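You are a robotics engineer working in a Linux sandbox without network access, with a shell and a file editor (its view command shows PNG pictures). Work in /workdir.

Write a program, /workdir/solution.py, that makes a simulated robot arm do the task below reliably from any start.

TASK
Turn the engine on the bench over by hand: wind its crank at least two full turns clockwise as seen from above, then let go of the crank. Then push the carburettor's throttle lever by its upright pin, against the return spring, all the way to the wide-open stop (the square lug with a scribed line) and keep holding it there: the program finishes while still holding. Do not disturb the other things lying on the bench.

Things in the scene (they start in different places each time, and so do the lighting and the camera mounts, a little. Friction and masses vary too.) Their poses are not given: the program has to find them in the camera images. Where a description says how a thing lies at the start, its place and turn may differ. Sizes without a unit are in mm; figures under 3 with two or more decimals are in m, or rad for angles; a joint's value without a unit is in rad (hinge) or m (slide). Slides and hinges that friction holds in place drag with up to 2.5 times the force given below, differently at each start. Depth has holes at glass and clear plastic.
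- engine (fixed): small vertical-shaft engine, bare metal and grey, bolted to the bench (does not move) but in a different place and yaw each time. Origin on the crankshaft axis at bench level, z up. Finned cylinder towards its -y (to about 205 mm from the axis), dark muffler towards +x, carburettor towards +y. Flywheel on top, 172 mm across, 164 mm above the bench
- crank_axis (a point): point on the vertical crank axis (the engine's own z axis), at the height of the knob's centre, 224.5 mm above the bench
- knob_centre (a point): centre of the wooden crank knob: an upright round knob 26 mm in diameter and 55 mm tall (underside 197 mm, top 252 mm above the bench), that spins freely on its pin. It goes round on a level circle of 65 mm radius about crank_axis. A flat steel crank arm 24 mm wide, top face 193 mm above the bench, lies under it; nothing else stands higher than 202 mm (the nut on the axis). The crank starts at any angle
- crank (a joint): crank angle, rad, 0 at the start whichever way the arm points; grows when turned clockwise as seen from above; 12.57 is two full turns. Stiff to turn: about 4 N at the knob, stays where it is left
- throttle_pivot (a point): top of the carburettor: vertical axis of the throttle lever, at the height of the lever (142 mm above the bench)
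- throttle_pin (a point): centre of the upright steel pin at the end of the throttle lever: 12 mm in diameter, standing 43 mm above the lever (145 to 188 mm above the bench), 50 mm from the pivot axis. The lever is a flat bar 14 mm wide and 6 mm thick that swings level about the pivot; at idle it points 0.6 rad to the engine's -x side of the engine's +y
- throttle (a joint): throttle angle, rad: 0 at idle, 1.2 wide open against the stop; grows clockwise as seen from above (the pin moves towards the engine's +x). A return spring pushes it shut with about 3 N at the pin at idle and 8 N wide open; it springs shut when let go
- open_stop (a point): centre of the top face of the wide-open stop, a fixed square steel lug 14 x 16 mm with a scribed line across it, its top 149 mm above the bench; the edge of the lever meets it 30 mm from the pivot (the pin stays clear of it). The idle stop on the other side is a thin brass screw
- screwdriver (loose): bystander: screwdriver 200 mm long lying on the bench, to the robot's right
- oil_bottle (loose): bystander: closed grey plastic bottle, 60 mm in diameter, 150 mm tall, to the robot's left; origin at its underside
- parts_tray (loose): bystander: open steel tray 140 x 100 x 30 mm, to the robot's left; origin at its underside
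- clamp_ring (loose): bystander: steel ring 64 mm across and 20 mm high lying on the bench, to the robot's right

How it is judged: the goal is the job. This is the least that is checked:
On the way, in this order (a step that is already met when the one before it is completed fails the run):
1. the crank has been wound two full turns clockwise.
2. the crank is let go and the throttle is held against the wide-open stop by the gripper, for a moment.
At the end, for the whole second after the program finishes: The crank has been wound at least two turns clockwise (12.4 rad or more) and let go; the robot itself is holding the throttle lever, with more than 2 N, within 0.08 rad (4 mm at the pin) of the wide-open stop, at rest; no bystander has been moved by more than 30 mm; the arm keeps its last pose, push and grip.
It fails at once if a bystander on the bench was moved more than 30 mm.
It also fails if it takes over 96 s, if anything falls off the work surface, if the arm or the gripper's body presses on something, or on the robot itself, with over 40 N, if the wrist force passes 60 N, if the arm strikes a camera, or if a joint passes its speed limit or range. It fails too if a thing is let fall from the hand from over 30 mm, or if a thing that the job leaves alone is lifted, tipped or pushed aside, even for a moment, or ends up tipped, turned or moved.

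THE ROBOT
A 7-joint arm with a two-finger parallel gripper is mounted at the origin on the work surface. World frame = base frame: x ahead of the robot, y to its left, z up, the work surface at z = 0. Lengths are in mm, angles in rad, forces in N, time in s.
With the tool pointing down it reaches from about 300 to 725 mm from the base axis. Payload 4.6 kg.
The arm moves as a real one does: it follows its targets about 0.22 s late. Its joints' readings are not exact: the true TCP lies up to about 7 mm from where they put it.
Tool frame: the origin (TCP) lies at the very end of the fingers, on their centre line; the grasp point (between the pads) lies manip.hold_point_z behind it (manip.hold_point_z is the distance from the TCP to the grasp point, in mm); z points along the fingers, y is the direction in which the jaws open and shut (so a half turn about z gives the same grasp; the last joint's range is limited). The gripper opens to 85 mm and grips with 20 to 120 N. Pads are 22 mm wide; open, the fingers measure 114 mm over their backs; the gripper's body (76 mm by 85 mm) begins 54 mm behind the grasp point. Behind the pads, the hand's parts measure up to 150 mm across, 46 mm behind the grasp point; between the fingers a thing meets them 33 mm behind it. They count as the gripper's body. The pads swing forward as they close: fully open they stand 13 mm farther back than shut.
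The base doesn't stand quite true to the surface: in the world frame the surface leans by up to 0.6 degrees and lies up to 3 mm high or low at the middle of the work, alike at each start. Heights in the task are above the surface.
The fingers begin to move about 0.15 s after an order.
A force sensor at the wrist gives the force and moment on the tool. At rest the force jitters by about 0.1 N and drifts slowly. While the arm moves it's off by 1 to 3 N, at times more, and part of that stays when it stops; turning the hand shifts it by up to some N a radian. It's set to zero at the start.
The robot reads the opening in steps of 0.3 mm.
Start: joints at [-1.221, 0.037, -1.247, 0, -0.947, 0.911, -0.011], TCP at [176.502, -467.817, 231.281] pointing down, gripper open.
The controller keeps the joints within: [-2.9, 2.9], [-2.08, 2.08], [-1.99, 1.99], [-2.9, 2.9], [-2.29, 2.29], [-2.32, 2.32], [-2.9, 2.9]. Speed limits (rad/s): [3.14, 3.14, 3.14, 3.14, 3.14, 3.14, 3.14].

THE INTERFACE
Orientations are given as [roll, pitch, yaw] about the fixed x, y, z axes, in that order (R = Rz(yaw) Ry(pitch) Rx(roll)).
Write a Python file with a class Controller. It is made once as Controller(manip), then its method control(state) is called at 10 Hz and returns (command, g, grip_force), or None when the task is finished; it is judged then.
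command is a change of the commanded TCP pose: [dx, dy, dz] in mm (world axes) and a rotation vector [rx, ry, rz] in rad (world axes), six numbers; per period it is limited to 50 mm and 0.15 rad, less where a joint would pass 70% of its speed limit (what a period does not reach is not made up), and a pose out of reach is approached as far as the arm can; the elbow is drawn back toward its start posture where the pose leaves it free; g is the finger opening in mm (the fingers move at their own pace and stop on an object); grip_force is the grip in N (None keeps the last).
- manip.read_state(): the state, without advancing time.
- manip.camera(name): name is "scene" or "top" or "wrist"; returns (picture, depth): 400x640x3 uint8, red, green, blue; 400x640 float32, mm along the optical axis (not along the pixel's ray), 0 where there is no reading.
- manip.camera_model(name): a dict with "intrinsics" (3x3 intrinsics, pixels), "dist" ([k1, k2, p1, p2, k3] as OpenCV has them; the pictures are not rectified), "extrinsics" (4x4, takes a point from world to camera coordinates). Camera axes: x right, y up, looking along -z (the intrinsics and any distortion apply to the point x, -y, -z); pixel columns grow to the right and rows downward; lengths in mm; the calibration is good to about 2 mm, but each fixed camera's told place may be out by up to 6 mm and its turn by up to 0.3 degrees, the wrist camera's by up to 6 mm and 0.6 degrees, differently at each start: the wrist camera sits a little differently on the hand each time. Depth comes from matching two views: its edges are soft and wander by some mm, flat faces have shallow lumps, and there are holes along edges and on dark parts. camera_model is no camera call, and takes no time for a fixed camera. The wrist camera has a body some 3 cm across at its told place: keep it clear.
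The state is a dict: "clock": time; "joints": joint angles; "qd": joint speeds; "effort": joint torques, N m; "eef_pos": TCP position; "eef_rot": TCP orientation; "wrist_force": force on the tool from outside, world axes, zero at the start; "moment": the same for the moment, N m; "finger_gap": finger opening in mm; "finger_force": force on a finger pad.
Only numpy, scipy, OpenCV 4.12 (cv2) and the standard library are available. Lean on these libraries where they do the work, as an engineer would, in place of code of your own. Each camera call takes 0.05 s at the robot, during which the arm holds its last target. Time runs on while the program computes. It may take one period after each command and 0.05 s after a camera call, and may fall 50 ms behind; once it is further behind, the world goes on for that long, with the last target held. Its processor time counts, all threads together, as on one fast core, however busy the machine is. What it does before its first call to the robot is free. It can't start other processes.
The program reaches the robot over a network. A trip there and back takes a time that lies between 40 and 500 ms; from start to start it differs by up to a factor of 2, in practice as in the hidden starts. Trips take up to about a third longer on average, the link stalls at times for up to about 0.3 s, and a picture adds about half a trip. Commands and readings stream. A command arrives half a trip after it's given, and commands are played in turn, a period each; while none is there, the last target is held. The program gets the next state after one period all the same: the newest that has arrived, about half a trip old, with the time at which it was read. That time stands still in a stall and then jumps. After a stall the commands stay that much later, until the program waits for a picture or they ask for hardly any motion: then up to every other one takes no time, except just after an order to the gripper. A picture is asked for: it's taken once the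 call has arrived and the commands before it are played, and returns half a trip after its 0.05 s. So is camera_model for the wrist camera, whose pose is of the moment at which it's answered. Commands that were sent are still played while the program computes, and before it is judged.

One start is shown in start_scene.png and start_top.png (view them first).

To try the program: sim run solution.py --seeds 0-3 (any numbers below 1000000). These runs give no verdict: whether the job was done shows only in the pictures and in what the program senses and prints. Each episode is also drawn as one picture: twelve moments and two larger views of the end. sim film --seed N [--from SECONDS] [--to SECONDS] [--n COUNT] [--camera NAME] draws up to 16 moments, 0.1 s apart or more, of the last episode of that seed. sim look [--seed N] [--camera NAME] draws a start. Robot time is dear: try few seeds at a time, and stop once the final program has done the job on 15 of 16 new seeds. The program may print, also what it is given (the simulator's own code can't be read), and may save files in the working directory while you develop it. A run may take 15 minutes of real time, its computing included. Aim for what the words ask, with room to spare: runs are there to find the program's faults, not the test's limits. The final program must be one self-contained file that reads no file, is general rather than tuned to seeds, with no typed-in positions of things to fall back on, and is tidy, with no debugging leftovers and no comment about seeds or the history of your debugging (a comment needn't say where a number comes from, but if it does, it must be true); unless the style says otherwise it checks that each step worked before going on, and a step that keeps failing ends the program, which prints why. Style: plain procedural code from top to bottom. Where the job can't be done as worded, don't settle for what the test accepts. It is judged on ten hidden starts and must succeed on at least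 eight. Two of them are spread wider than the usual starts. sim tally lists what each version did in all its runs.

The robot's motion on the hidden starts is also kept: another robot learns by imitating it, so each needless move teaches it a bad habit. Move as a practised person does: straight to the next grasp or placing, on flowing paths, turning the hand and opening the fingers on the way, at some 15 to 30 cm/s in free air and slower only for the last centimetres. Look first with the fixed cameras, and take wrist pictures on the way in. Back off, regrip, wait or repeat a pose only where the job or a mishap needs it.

View /workdir/start_scene.png

View /workdir/start_top.png

```bash
cd /workdir; ls -la; sim --help; sim run --help; sim look --help; sim film --help; nproc; python3 -c "import matplotlib; print(matplotlib.__version__)"
```

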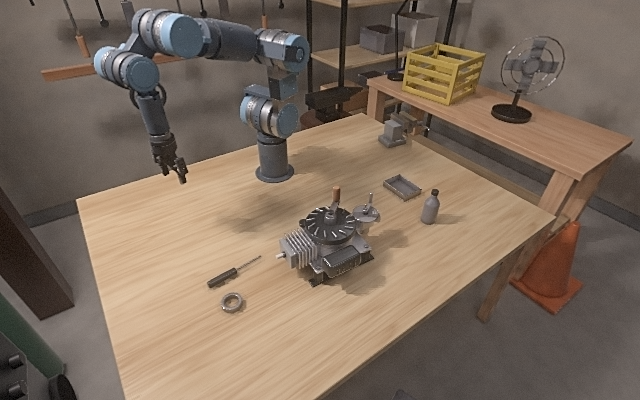

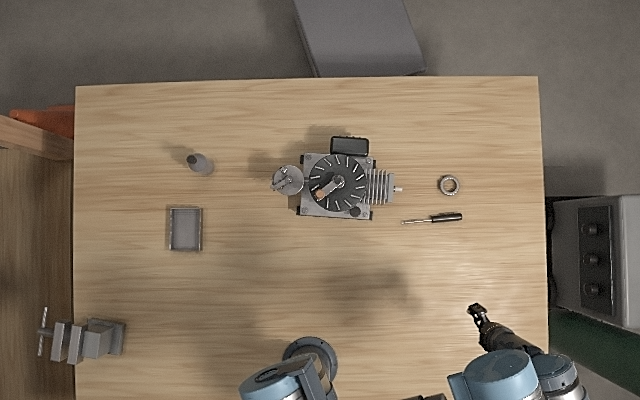

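```text
total 728
drwxr-xr-x  3 agent agent   4096 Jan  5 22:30 .
drwxr-xr-x 23 root  root    4096 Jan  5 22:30 ..
drwxr-xr-x  2 agent agent   4096 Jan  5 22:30 pics
-rw-r--r--  1 agent agent 374760 Jan  1  1970 start_scene.png
-rw-r--r--  1 agent agent 354645 Jan  1  1970 start_top.png
usage: sim [-h] {run,look,film,tally} ...

positional arguments:
  {run,look,film,tally}

options:
  -h, --help            show this help message and exit
usage: sim run [-h] [--seeds SEEDS] [--film] program

positional arguments:
  program

options:
  -h, --help     show this help message and exit
  --seeds SEEDS
  --film
usage: sim look [-h] [--seed SEED] [--camera CAMERA]

options:
  -h, --help       show this help message and exit
  --seed SEED
  --camera CAMERA
usage: sim film [-h] [--seed SEED] [--from START] [--to STOP] [--n N]
                [--camera CAMERA]

options:
  -h, --help       show this help message and exit
  --seed SEED
  --from START
  --to STOP
  --n N
  --camera CAMERA
4
Traceback (most recent call last):
  File "<string>", line 1, in <module>
    import matplotlib; print(matplotlib.__version__)
    ^^^^^^^^^^^^^^^^^
ModuleNotFoundError: No module named 'matplotlib'
```

```bash
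cd /workdir; mkdir -p d; cat > probe0.py <<'E'
import numpy as np, pickle, time
class Controller:
    def __init__(s, m): s.m=m
    def control(s, st):
        o={'st':st,'hp':s.m.hold_point_z}
        for n in ('top','scene','wrist'):
            o[n]=(*s.m.camera(n), s.m.camera_model(n))
            print(n, s.m.read_state()['clock'])
        print(st, o['hp'], [a for a in dir(s.m) if a[0]!='_'])
        for n in ('top','scene','wrist'): print(n,o[n][2])
        pickle.dump(o,open('d/p0_%d.pkl'%(int(o['top'][0].sum())%100000),'wb'))
        return None
E
sim run probe0.py --seeds 0-3; ls d pics; for s in 4 5 6 7; do sim look --seed $s --camera top; done
```

```text
seed 0: ran (1.83 s)
  peaks (forces smoothed over 0.04 s; joint_speed as a share of its limit): {'wrist_N': 0.06, 'joint_speed': 0.0}
  printed:
    top 0.1167
    scene 0.2667
    wrist 0.5
    {'clock': 0.0, 'joints': array([-1.22130567e+00,  3.71142866e-02, -1.24720127e+00,  6.06117961e-05,
           -9.47183723e-01,  9.10679830e-01, -1.12894988e-02]), 'qd': array([-0.00141324, -0.00146154, -0.00111949,  0.00012204,  0.00018947,
            0.00131519,  0.00036087]), 'effort': array([ 4.19353338e-02, -5.65233181e+01,  4.83103873e+01, -2.42838814e+00,
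            5.14882880e+00,  8.74766865e-02,  2.38965899e-02]), 'eef_pos': array([ 176.46263575, -467.63354155,  231.05553219]), 'eef_rot': array([-3.14152791e+00,  5.85763761e-04, -1.21003291e+00]), 'wrist_force': array([0., 0., 0.]), 'moment': array([-0.00301075, -0.00194746, -0.00452864]), 'finger_force': 0.0, 'finger_gap': 85.43999999999998} 18.700000000000003 ['Unreachable', 'camera', 'camera_model', 'hold_point_z', 'read_state']
    top {'intrinsics': array([[404.53004579,   0.        , 322.51294085],
           [  0.        , 404.53004579, 210.40578853],
           [  0.        ,   0.        ,   1.        ]]), 'dist': array([-0.06501427,  0.        ,  0.        ,  0.        ,  0.        ]), 'extrinsics': array([[-7.37166121e-03, -9.99919341e-01,  1.03426463e-02,
            -6.39266774e+01],
           [ 9.97025841e-01, -6.55606813e-03,  7.67886063e-02,
            -5.27639191e+02],
           [-7.67146055e-02,  1.08779453e-02,  9.96993751e-01,
            -1.26810529e+03],
           [ 0.00000000e+00,  0.00000000e+00,  0.00000000e+00,
             1.00000000e+00]])}
    scene {'intrinsics': array([[343.88242842,   0.        , 327.66343751],
           [  0.        , 343.88242842, 201.55190163],
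           [  0.        ,   0.        ,   1.        ]]), 'dist': array([-0.00499188,  0.        ,  0.        ,  0.        ,  0.        ]), 'extrinsics': array([[ 6.16735313e-01,  7.87168550e-01, -1.79679982e-03,
            -2.71073210e+02],
           [-5.06067091e-01,  3.98242644e-01,  7.65048296e-01,
             1.67519749e+02],
           [ 6.02937520e-01, -4.70922999e-01,  6.43970400e-01,
            -1.64732206e+03],
           [ 0.00000000e+00,  0.00000000e+00,  0.00000000e+00,
             1.00000000e+00]])}
    wrist {'intrinsics': array([[305.39990876,   0.        , 312.30631935],
           [  0.        , 305.39990876, 205.12090917],
           [  0.        ,   0.        ,   1.        ]]), 'dist': array([-0.02943588,  0.        ,  0.        ,  0.        ,  0.        ]), 'extrinsics': array([[-9.35408815e-01, -3.53565083e-01, -1.44268213e-03,
            -1.55830639e+01],
           [ 3.40861092e-01, -9.00699437e-01, -2.69358944e-01,
            -4.46225812e+02],
           [ 9.39364942e-02, -2.52452485e-01,  9.63038773e-01,
            -5.12337875e+02],
           [ 0.00000000e+00,  0.00000000e+00,  0.00000000e+00,
             1.00000000e+00]])}
seed 1: ran (1.82 s)
  peaks (forces smoothed over 0.04 s; joint_speed as a share of its limit): {'wrist_N': 0.06, 'joint_speed': 0.0}
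  printed:
    top 0.125
    scene 0.275
    wrist 0.4917
    {'clock': 0.0, 'joints': array([-1.22129893e+00,  3.71204669e-02, -1.24721067e+00,  5.38991158e-05,
           -9.47181818e-01,  9.10697668e-01, -1.13028283e-02]), 'qd': array([-0.00121704, -0.00096327,  0.00144029,  0.00128274,  0.00035789,
            0.00029677,  0.00074526]), 'effort': array([ 4.54242347e-02, -5.64973574e+01,  4.83228675e+01, -2.39748478e+00,
            5.17195429e+00,  9.74474281e-02,  2.34901146e-02]), 'eef_pos': array([ 176.45966078, -467.6246675 ,  231.04809905]), 'eef_rot': array([-3.14153399e+00,  6.17351254e-04, -1.21001473e+00]), 'wrist_force': array([0., 0., 0.]), 'moment': array([ 0.00446891, -0.01022465,  0.00302507]), 'finger_force': 0.0, 'finger_gap': 85.43999999999998} 18.700000000000003 ['Unreachable', 'camera', 'camera_model', 'hold_point_z', 'read_state']
    top {'intrinsics': array([[404.53004579,   0.        , 322.51294085],
           [  0.        , 404.53004579, 210.40578853],
           [  0.        ,   0.        ,   1.        ]]), 'dist': array([-0.06501427,  0.        ,  0.        ,  0.        ,  0.        ]), 'extrinsics': array([[-2.01399384e-02, -9.99780529e-01,  5.76856445e-03,
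            -4.22086030e+01],
           [ 9.96062956e-01, -1.95661766e-02,  8.64624340e-02,
            -5.24650884e+02],
           [-8.63305893e-02,  7.48720145e-03,  9.96238411e-01,
            -1.28561844e+03],
           [ 0.00000000e+00,  0.00000000e+00,  0.00000000e+00,
             1.00000000e+00]])}
    scene {'intrinsics': array([[343.88242842,   0.        , 327.66343751],
           [  0.        , 343.88242842, 201.55190163],
           [  0.        ,   0.        ,   1.        ]]), 'dist': array([-0.00499188,  0.        ,  0.        ,  0.        ,  0.        ]), 'extrinsics': array([[ 6.31348597e-01,  7.75491027e-01,  3.55192349e-03,
            -2.86449382e+02],
           [-4.82866084e-01,  3.89522343e-01,  7.84291202e-01,
             1.55025572e+02],
           [ 6.06827236e-01, -4.96876253e-01,  6.20382700e-01,
            -1.63537814e+03],
           [ 0.00000000e+00,  0.00000000e+00,  0.00000000e+00,
             1.00000000e+00]])}
    wrist {'intrinsics': array([[305.39990876,   0.        , 312.30631935],
           [  0.        , 305.39990876, 205.12090917],
           [  0.        ,   0.        ,   1.        ]]), 'dist': array([-0.02943588,  0.        ,  0.        ,  0.        ,  0.        ]), 'extrinsics': array([[-9.35408815e-01, -3.53565083e-01, -1.44268213e-03,
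            -1.55800884e+01],
           [ 3.40861092e-01, -9.00699437e-01, -2.69358944e-01,
            -4.46226257e+02],
           [ 9.39364942e-02, -2.52452485e-01,  9.63038773e-01,
            -5.12337381e+02],
           [ 0.00000000e+00,  0.00000000e+00,  0.00000000e+00,
             1.00000000e+00]])}
seed 2: ran (1.74 s)
  peaks (forces smoothed over 0.04 s; joint_speed as a share of its limit): {'wrist_N': 0.06, 'joint_speed': 0.0}
  printed:
    top 0.1
    scene 0.2333
    wrist 0.4167
    {'clock': 0.0, 'joints': array([-1.22128985e+00,  3.71206978e-02, -1.24720634e+00,  5.99829216e-05,
           -9.47189155e-01,  9.10703078e-01, -1.12983340e-02]), 'qd': array([ 0.00076482, -0.00042795,  0.00079573, -0.00085609,  0.00019226,
           -0.00038782,  0.00033052]), 'effort': array([ 4.14669922e-02, -5.65211864e+01,  4.82840672e+01, -2.42867131e+00,
            5.15594102e+00,  8.92386047e-02, -4.18405095e-03]), 'eef_pos': array([ 176.46525397, -467.61849029,  231.04926083]), 'eef_rot': array([-3.14152806e+00,  6.25926009e-04, -1.21000843e+00]), 'wrist_force': array([0., 0., 0.]), 'moment': array([ 0.00112548,  0.00587169, -0.00319794]), 'finger_force': 0.0, 'finger_gap': 85.43999999999998} 18.700000000000003 ['Unreachable', 'camera', 'camera_model', 'hold_point_z', 'read_state']
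    top {'intrinsics': array([[404.53004579,   0.        , 322.51294085],
           [  0.        , 404.53004579, 210.40578853],
           [  0.        ,   0.        ,   1.        ]]), 'dist': array([-0.06501427,  0.        ,  0.        ,  0.        ,  0.        ]), 'extrinsics': array([[ 1.45011847e-02, -9.99326718e-01,  3.37020310e-02,
            -7.68217503e+01],
           [ 9.96525567e-01,  1.72087728e-02,  8.14901948e-02,
            -5.28760725e+02],
           [-8.20152995e-02,  3.24032311e-02,  9.96104172e-01,
            -1.29094252e+03],
           [ 0.00000000e+00,  0.00000000e+00,  0.00000000e+00,
             1.00000000e+00]])}
    scene {'intrinsics': array([[343.88242842,   0.        , 327.66343751],
           [  0.        , 343.88242842, 201.55190163],
           [  0.        ,   0.        ,   1.        ]]), 'dist': array([-0.00499188,  0.        ,  0.        ,  0.        ,  0.        ]), 'extrinsics': array([[ 6.14310786e-01,  7.88734682e-01, -2.28004393e-02,
            -2.64464568e+02],
           [-4.96694670e-01,  4.08983131e-01,  7.65524136e-01,
             1.80192738e+02],
           [ 6.13120431e-01, -4.58944877e-01,  6.43003061e-01,
            -1.65151245e+03],
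           [ 0.00000000e+00,  0.00000000e+00,  0.00000000e+00,
             1.00000000e+00]])}
    wrist {'intrinsics': array([[305.39990876,   0.        , 312.30631935],
           [  0.        , 305.39990876, 205.12090917],
           [  0.        ,   0.        ,   1.        ]]), 'dist': array([-0.02943588,  0.        ,  0.        ,  0.        ,  0.        ]), 'extrinsics': array([[-9.35408815e-01, -3.53565082e-01, -1.44271639e-03,
            -1.55790791e+01],
           [ 3.40860797e-01, -9.00698620e-01, -2.69362047e-01,
            -4.46224192e+02],
           [ 9.39375616e-02, -2.52455399e-01,  9.63037905e-01,
            -5.12337513e+02],
           [ 0.00000000e+00,  0.00000000e+00,  0.00000000e+00,
             1.00000000e+00]])}
seed 3: ran (1.95 s)
  peaks (forces smoothed over 0.04 s; joint_speed as a share of its limit): {'wrist_N': 0.06, 'joint_speed': 0.0}
  printed:
    top 0.1417
    scene 0.3333
    wrist 0.6083
    {'clock': 0.0, 'joints': array([-1.22129639e+00,  3.71194843e-02, -1.24721307e+00,  5.92165403e-05,
           -9.47172741e-01,  9.10694115e-01, -1.12962075e-02]), 'qd': array([ 6.44781081e-05, -1.63156569e-04, -2.73096452e-04, -5.43703016e-04,
           -4.57760733e-04, -1.53800443e-03,  1.55552607e-04]), 'effort': array([ 6.78239064e-02, -5.65101003e+01,  4.82976210e+01, -2.45238002e+00,
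            5.15526609e+00,  1.04306868e-01,  2.89082313e-02]), 'eef_pos': array([ 176.46477517, -467.62776494,  231.04837502]), 'eef_rot': array([-3.14152902e+00,  6.06080806e-04, -1.21001731e+00]), 'wrist_force': array([0., 0., 0.]), 'moment': array([-0.00297425, -0.00413475, -0.00632275]), 'finger_force': 0.0, 'finger_gap': 85.43999999999998} 18.700000000000003 ['Unreachable', 'camera', 'camera_model', 'hold_point_z', 'read_state']
    top {'intrinsics': array([[404.53004579,   0.        , 322.51294085],
           [  0.        , 404.53004579, 210.40578853],
           [  0.        ,   0.        ,   1.        ]]), 'dist': array([-0.06501427,  0.        ,  0.        ,  0.        ,  0.        ]), 'extrinsics': array([[ 2.34238117e-02, -9.99725577e-01, -3.10135066e-04,
            -5.23986562e+01],
           [ 9.98359577e-01,  2.33755921e-02,  5.22660161e-02,
            -5.03130764e+02],
           [-5.22444235e-02, -1.53389563e-03,  9.98633150e-01,
            -1.30818834e+03],
           [ 0.00000000e+00,  0.00000000e+00,  0.00000000e+00,
             1.00000000e+00]])}
    scene {'intrinsics': array([[343.88242842,   0.        , 327.66343751],
           [  0.        , 343.88242842, 201.55190163],
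           [  0.        ,   0.        ,   1.        ]]), 'dist': array([-0.00499188,  0.        ,  0.        ,  0.        ,  0.        ]), 'extrinsics': array([[ 6.14554540e-01,  7.88814960e-01, -9.67862601e-03,
            -2.64103896e+02],
           [-5.02273151e-01,  4.00715718e-01,  7.66256220e-01,
             1.86141294e+02],
           [ 6.08312747e-01, -4.66044925e-01,  6.42462240e-01,
            -1.65697662e+03],
           [ 0.00000000e+00,  0.00000000e+00,  0.00000000e+00,
             1.00000000e+00]])}
    wrist {'intrinsics': array([[305.39990876,   0.        , 312.30631935],
           [  0.        , 305.39990876, 205.12090917],
           [  0.        ,   0.        ,   1.        ]]), 'dist': array([-0.02943588,  0.        ,  0.        ,  0.        ,  0.        ]), 'extrinsics': array([[-9.35408957e-01, -3.53564707e-01, -1.44248742e-03,
            -1.55821646e+01],
           [ 3.40860764e-01, -9.00699814e-01, -2.69358096e-01,
            -4.46226587e+02],
           [ 9.39362682e-02, -2.52451663e-01,  9.63039010e-01,
            -5.12337757e+02],
           [ 0.00000000e+00,  0.00000000e+00,  0.00000000e+00,
             1.00000000e+00]])}
4 run
d:
p0_42880.pkl
p0_44633.pkl
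p0_4833.pkl
p0_97321.pkl

pics:
picture: /workdir/pics/look_1.png
picture: /workdir/pics/look_2.png
picture: /workdir/pics/look_3.png
picture: /workdir/pics/look_4.png
```

```bash
cd /workdir; cat > u.py <<'E'
import numpy as np, cv2, pickle, glob
from scipy.spatial.transform import Rotation as Rot
def cloud(d,m):
    v,u=np.mgrid[:400,:640]
    n=cv2.undistortPoints(np.stack([u,v],-1).reshape(-1,1,2).astype(np.float32),m['intrinsics'],m['dist']).reshape(400,640,2)
    P=np.stack([n[...,0]*d,-n[...,1]*d,-d],-1)
    T=np.linalg.inv(m['extrinsics']); W=P@T[:3,:3].T+T[:3,3]; W[d<=0]=np.nan
    return W
def hm(z,a,b):
    im=cv2.applyColorMap(np.clip(np.nan_to_num((z-a)/(b-a))*255,0,255).astype(np.uint8),cv2.COLORMAP_TURBO); im[np.isnan(z)]=0; return im
E
cat > v.py <<'E'
from u import *
rows=[]
for f in sorted(glob.glob('d/p0*')):
    o=pickle.load(open(f,'rb')); r=[]
    for n,sl in(('top',np.s_[110:250,240:420]),('scene',np.s_[160:300,240:420])):
        c,d,m=o[n]; W=cloud(d,m)
        r+=[c[sl][...,::-1],hm(W[...,2],60,260)[sl]]
    rows.append(np.hstack(r))
    st=o['st'];T=np.eye(4);T[:3,:3]=Rot.from_euler('xyz',st['eef_rot']).as_matrix();T[:3,3]=st['eef_pos']
    print((np.linalg.inv(T)@np.linalg.inv(o['wrist'][2]['extrinsics'])).round(3))
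cv2.imwrite('a.png',cv2.resize(np.vstack(rows),None,fx=2.5,fy=2.5,interpolation=cv2.INTER_NEAREST))
cv2.imwrite('w.png',np.hstack([o['wrist'][0][...,::-1],hm(np.where(o['wrist'][1]>0,o['wrist'][1],np.nan),0,500)]))
L=[cv2.imread(f'pics/look_{i}.png') for i in (1,2,3,4)]
cv2.imwrite('b.png',np.vstack([np.hstack(L[:2]),np.hstack(L[2:])]))
E
python3 v.py
```

View /workdir/a.png

View /workdir/b.png

View /workdir/w.png

```text
[[ 1.00000e-03  9.63000e-01  2.69000e-01  6.78440e+01]
 [ 1.00000e+00 -1.00000e-03  1.00000e-03  1.58010e+01]
 [ 1.00000e-03  2.69000e-01 -9.63000e-01 -1.42178e+02]
 [ 0.00000e+00  0.00000e+00  0.00000e+00  1.00000e+00]]
[[ 1.00000e-03  9.63000e-01  2.69000e-01  6.78470e+01]
 [ 1.00000e+00 -1.00000e-03  1.00000e-03  1.57960e+01]
 [ 1.00000e-03  2.69000e-01 -9.63000e-01 -1.42178e+02]
 [ 0.00000e+00  0.00000e+00  0.00000e+00  1.00000e+00]]
[[ 1.00000e-03  9.63000e-01  2.69000e-01  6.78490e+01]
 [ 1.00000e+00 -1.00000e-03  1.00000e-03  1.58020e+01]
 [ 1.00000e-03  2.69000e-01 -9.63000e-01 -1.42176e+02]
 [ 0.00000e+00  0.00000e+00  0.00000e+00  1.00000e+00]]
[[ 1.00000e-03  9.63000e-01  2.69000e-01  6.78430e+01]
 [ 1.00000e+00 -1.00000e-03  1.00000e-03  1.57960e+01]
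 [ 1.00000e-03  2.69000e-01 -9.63000e-01 -1.42169e+02]
 [ 0.00000e+00  0.00000e+00  0.00000e+00  1.00000e+00]]
```

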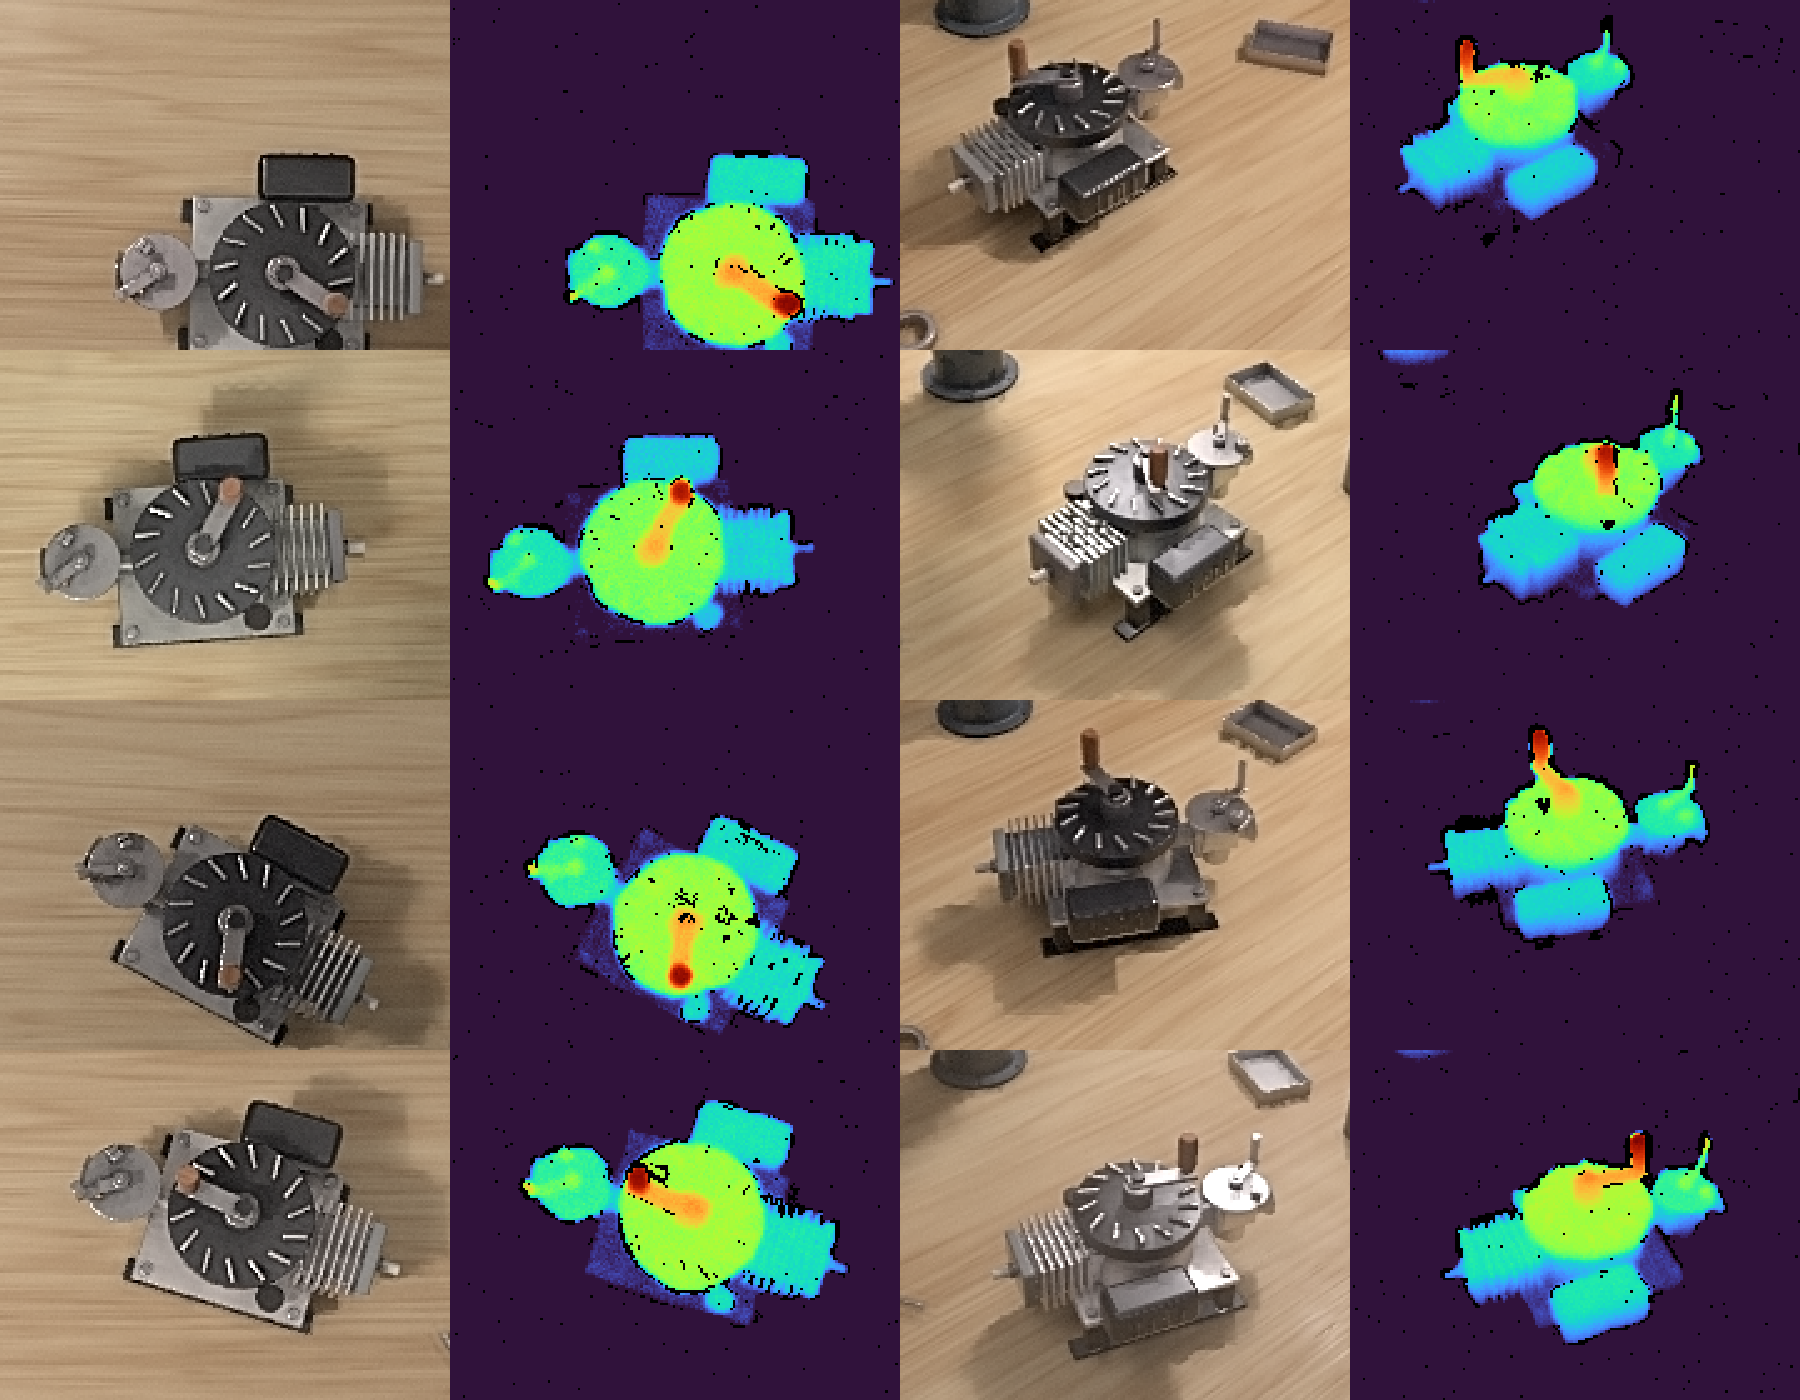

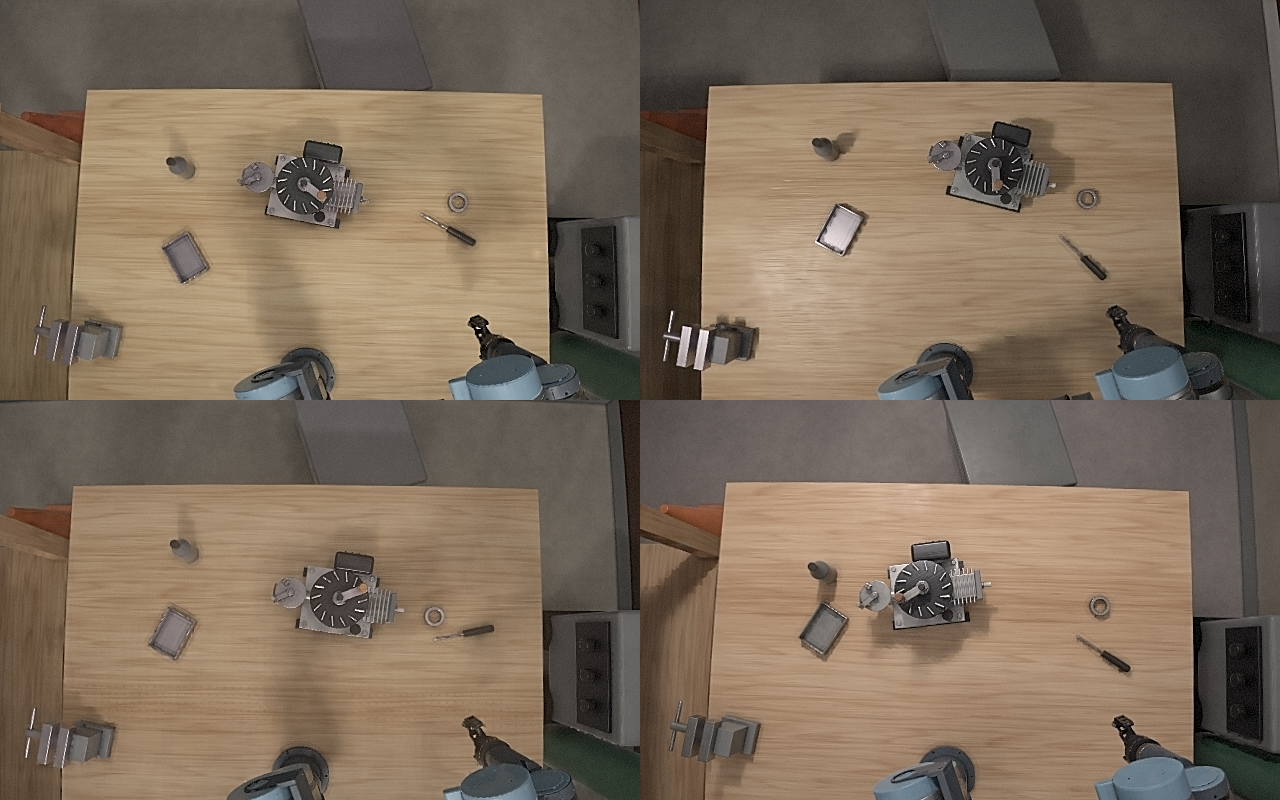

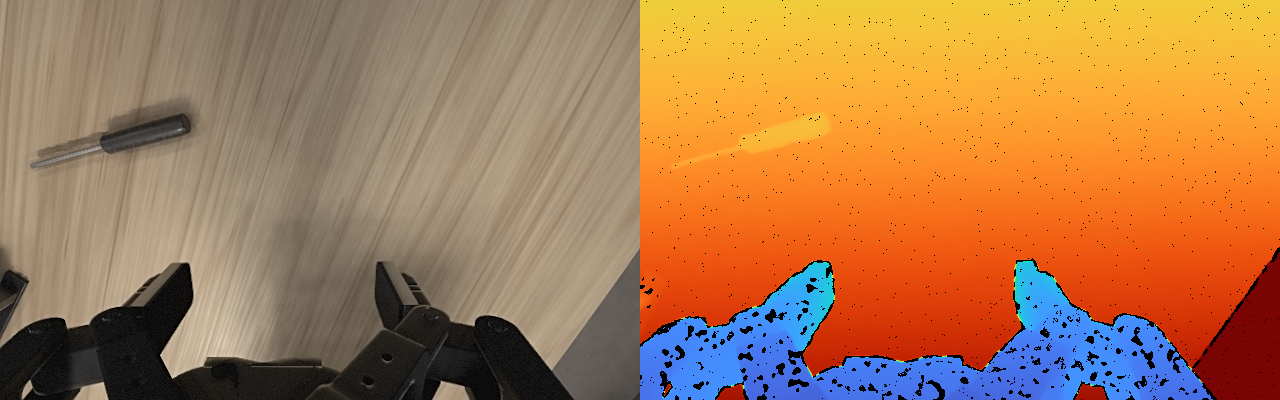

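```bash
cd /workdir; cat > v2.py <<'E'
from u import *
from scipy.optimize import least_squares
ims=[]
for f in sorted(glob.glob('d/p0*')):
    o=pickle.load(open(f,'rb'))
    c,d,m=o['top']; W=cloud(d,m); P=W[d>0]
    B=P[(abs(P[:,2])<20)][::10]
    for k in (20,5,3):
        a=np.linalg.lstsq(np.c_[B[:,:2],np.ones(len(B))],B[:,2],rcond=None)[0]
        B=B[abs(B[:,2]-B[:,:2]@a[:2]-a[2])<k]
    P[:,2]-=P[:,:2]@a[:2]+a[2]
    F=P[(P[:,2]>155)&(P[:,2]<205)&(P[:,0]>300)&(abs(P[:,1])<300)]
    c0=np.median(F[:,:2],0)
    for i in range(5): c0=F[np.linalg.norm(F[:,:2]-c0,axis=1)<95,:2].mean(0)
    r=np.linalg.norm(P[:,:2]-c0,axis=1)
    C=P[(r>105)&(r<220)&(P[:,2]>125)&(P[:,1]>c0[1]+60)]
    k=P[(r<90)&(P[:,2]>235)]
    v=C[:,:2].mean(0)-c0; e=np.arctan2(v[1],v[0])-np.pi/2
    print(a,a@[*c0,1],c0,np.linalg.norm(v),e,np.median(C[:,2]),np.linalg.norm(k[:,:2].mean(0)-c0),k[:,2].max(),len(k))
    Q=(P[:,:2]-c0)@np.array([[np.cos(e),-np.sin(e)],[np.sin(e),np.cos(e)]])
    print(' cyl',np.percentile(P[(abs(Q[:,0])<30)&(abs(Q[:,1]+130)<30),2],[10,50,90]),'muf',np.percentile(P[(abs(Q[:,0]-115)<15)&(abs(Q[:,1]+30)<30),2],[10,50,90]),'fly',np.percentile(P[(r<75),2],[10,50,90]))
E
python3 v2.py
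```

```text
[ 0.00223001 -0.01151559  2.04826382] 4.55894198380016 [ 471.80839012 -126.65794906] 145.71556197480572 -0.007974623182674723 132.79704430336272 63.056502749806384 254.32075779326627 57
 cyl [117.21357195 120.99922625 125.03434892] muf [117.53679293 120.71076015 123.66646424] fly [151.79527327 155.92243811 190.74257005]
[ 1.59400217e-03 -3.02774243e-03 -4.72895157e+00] -3.6571656790312317 [574.35817949 -51.60865255] 151.67133175974777 0.07171219110568483 133.1177852125568 57.33520187100867 254.96775235243175 42
 cyl [117.42677583 121.62252296 125.46709243] muf [118.0094283  121.27849418 124.33429177] fly [152.40040779 156.44644049 191.01746659]
[ 0.00585001 -0.00794064 -1.98781134] 1.9569112094275298 [548.81059942 -92.45810664] 146.17430839049595 -0.48816696751364086 133.68237525718922 62.811427053852846 256.5399810418594 46
 cyl [117.51415288 121.30222531 124.21191679] muf [116.45477363 120.17982226 123.23419256] fly [152.2393252  156.70545043 189.94552024]
[ 2.26289101e-03 -7.01508750e-03  2.49590198e+00] 4.628646070175861 [ 613.58036068 -106.09683789] 148.09633427039293 -0.3056361909308758 132.23499253911655 66.24964345369038 252.78525800759564 47
 cyl [116.96848464 120.57927803 123.9968962 ] muf [118.61544184 121.8282869  124.92437101] fly [152.12278046 156.16301365 190.07642037]
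```

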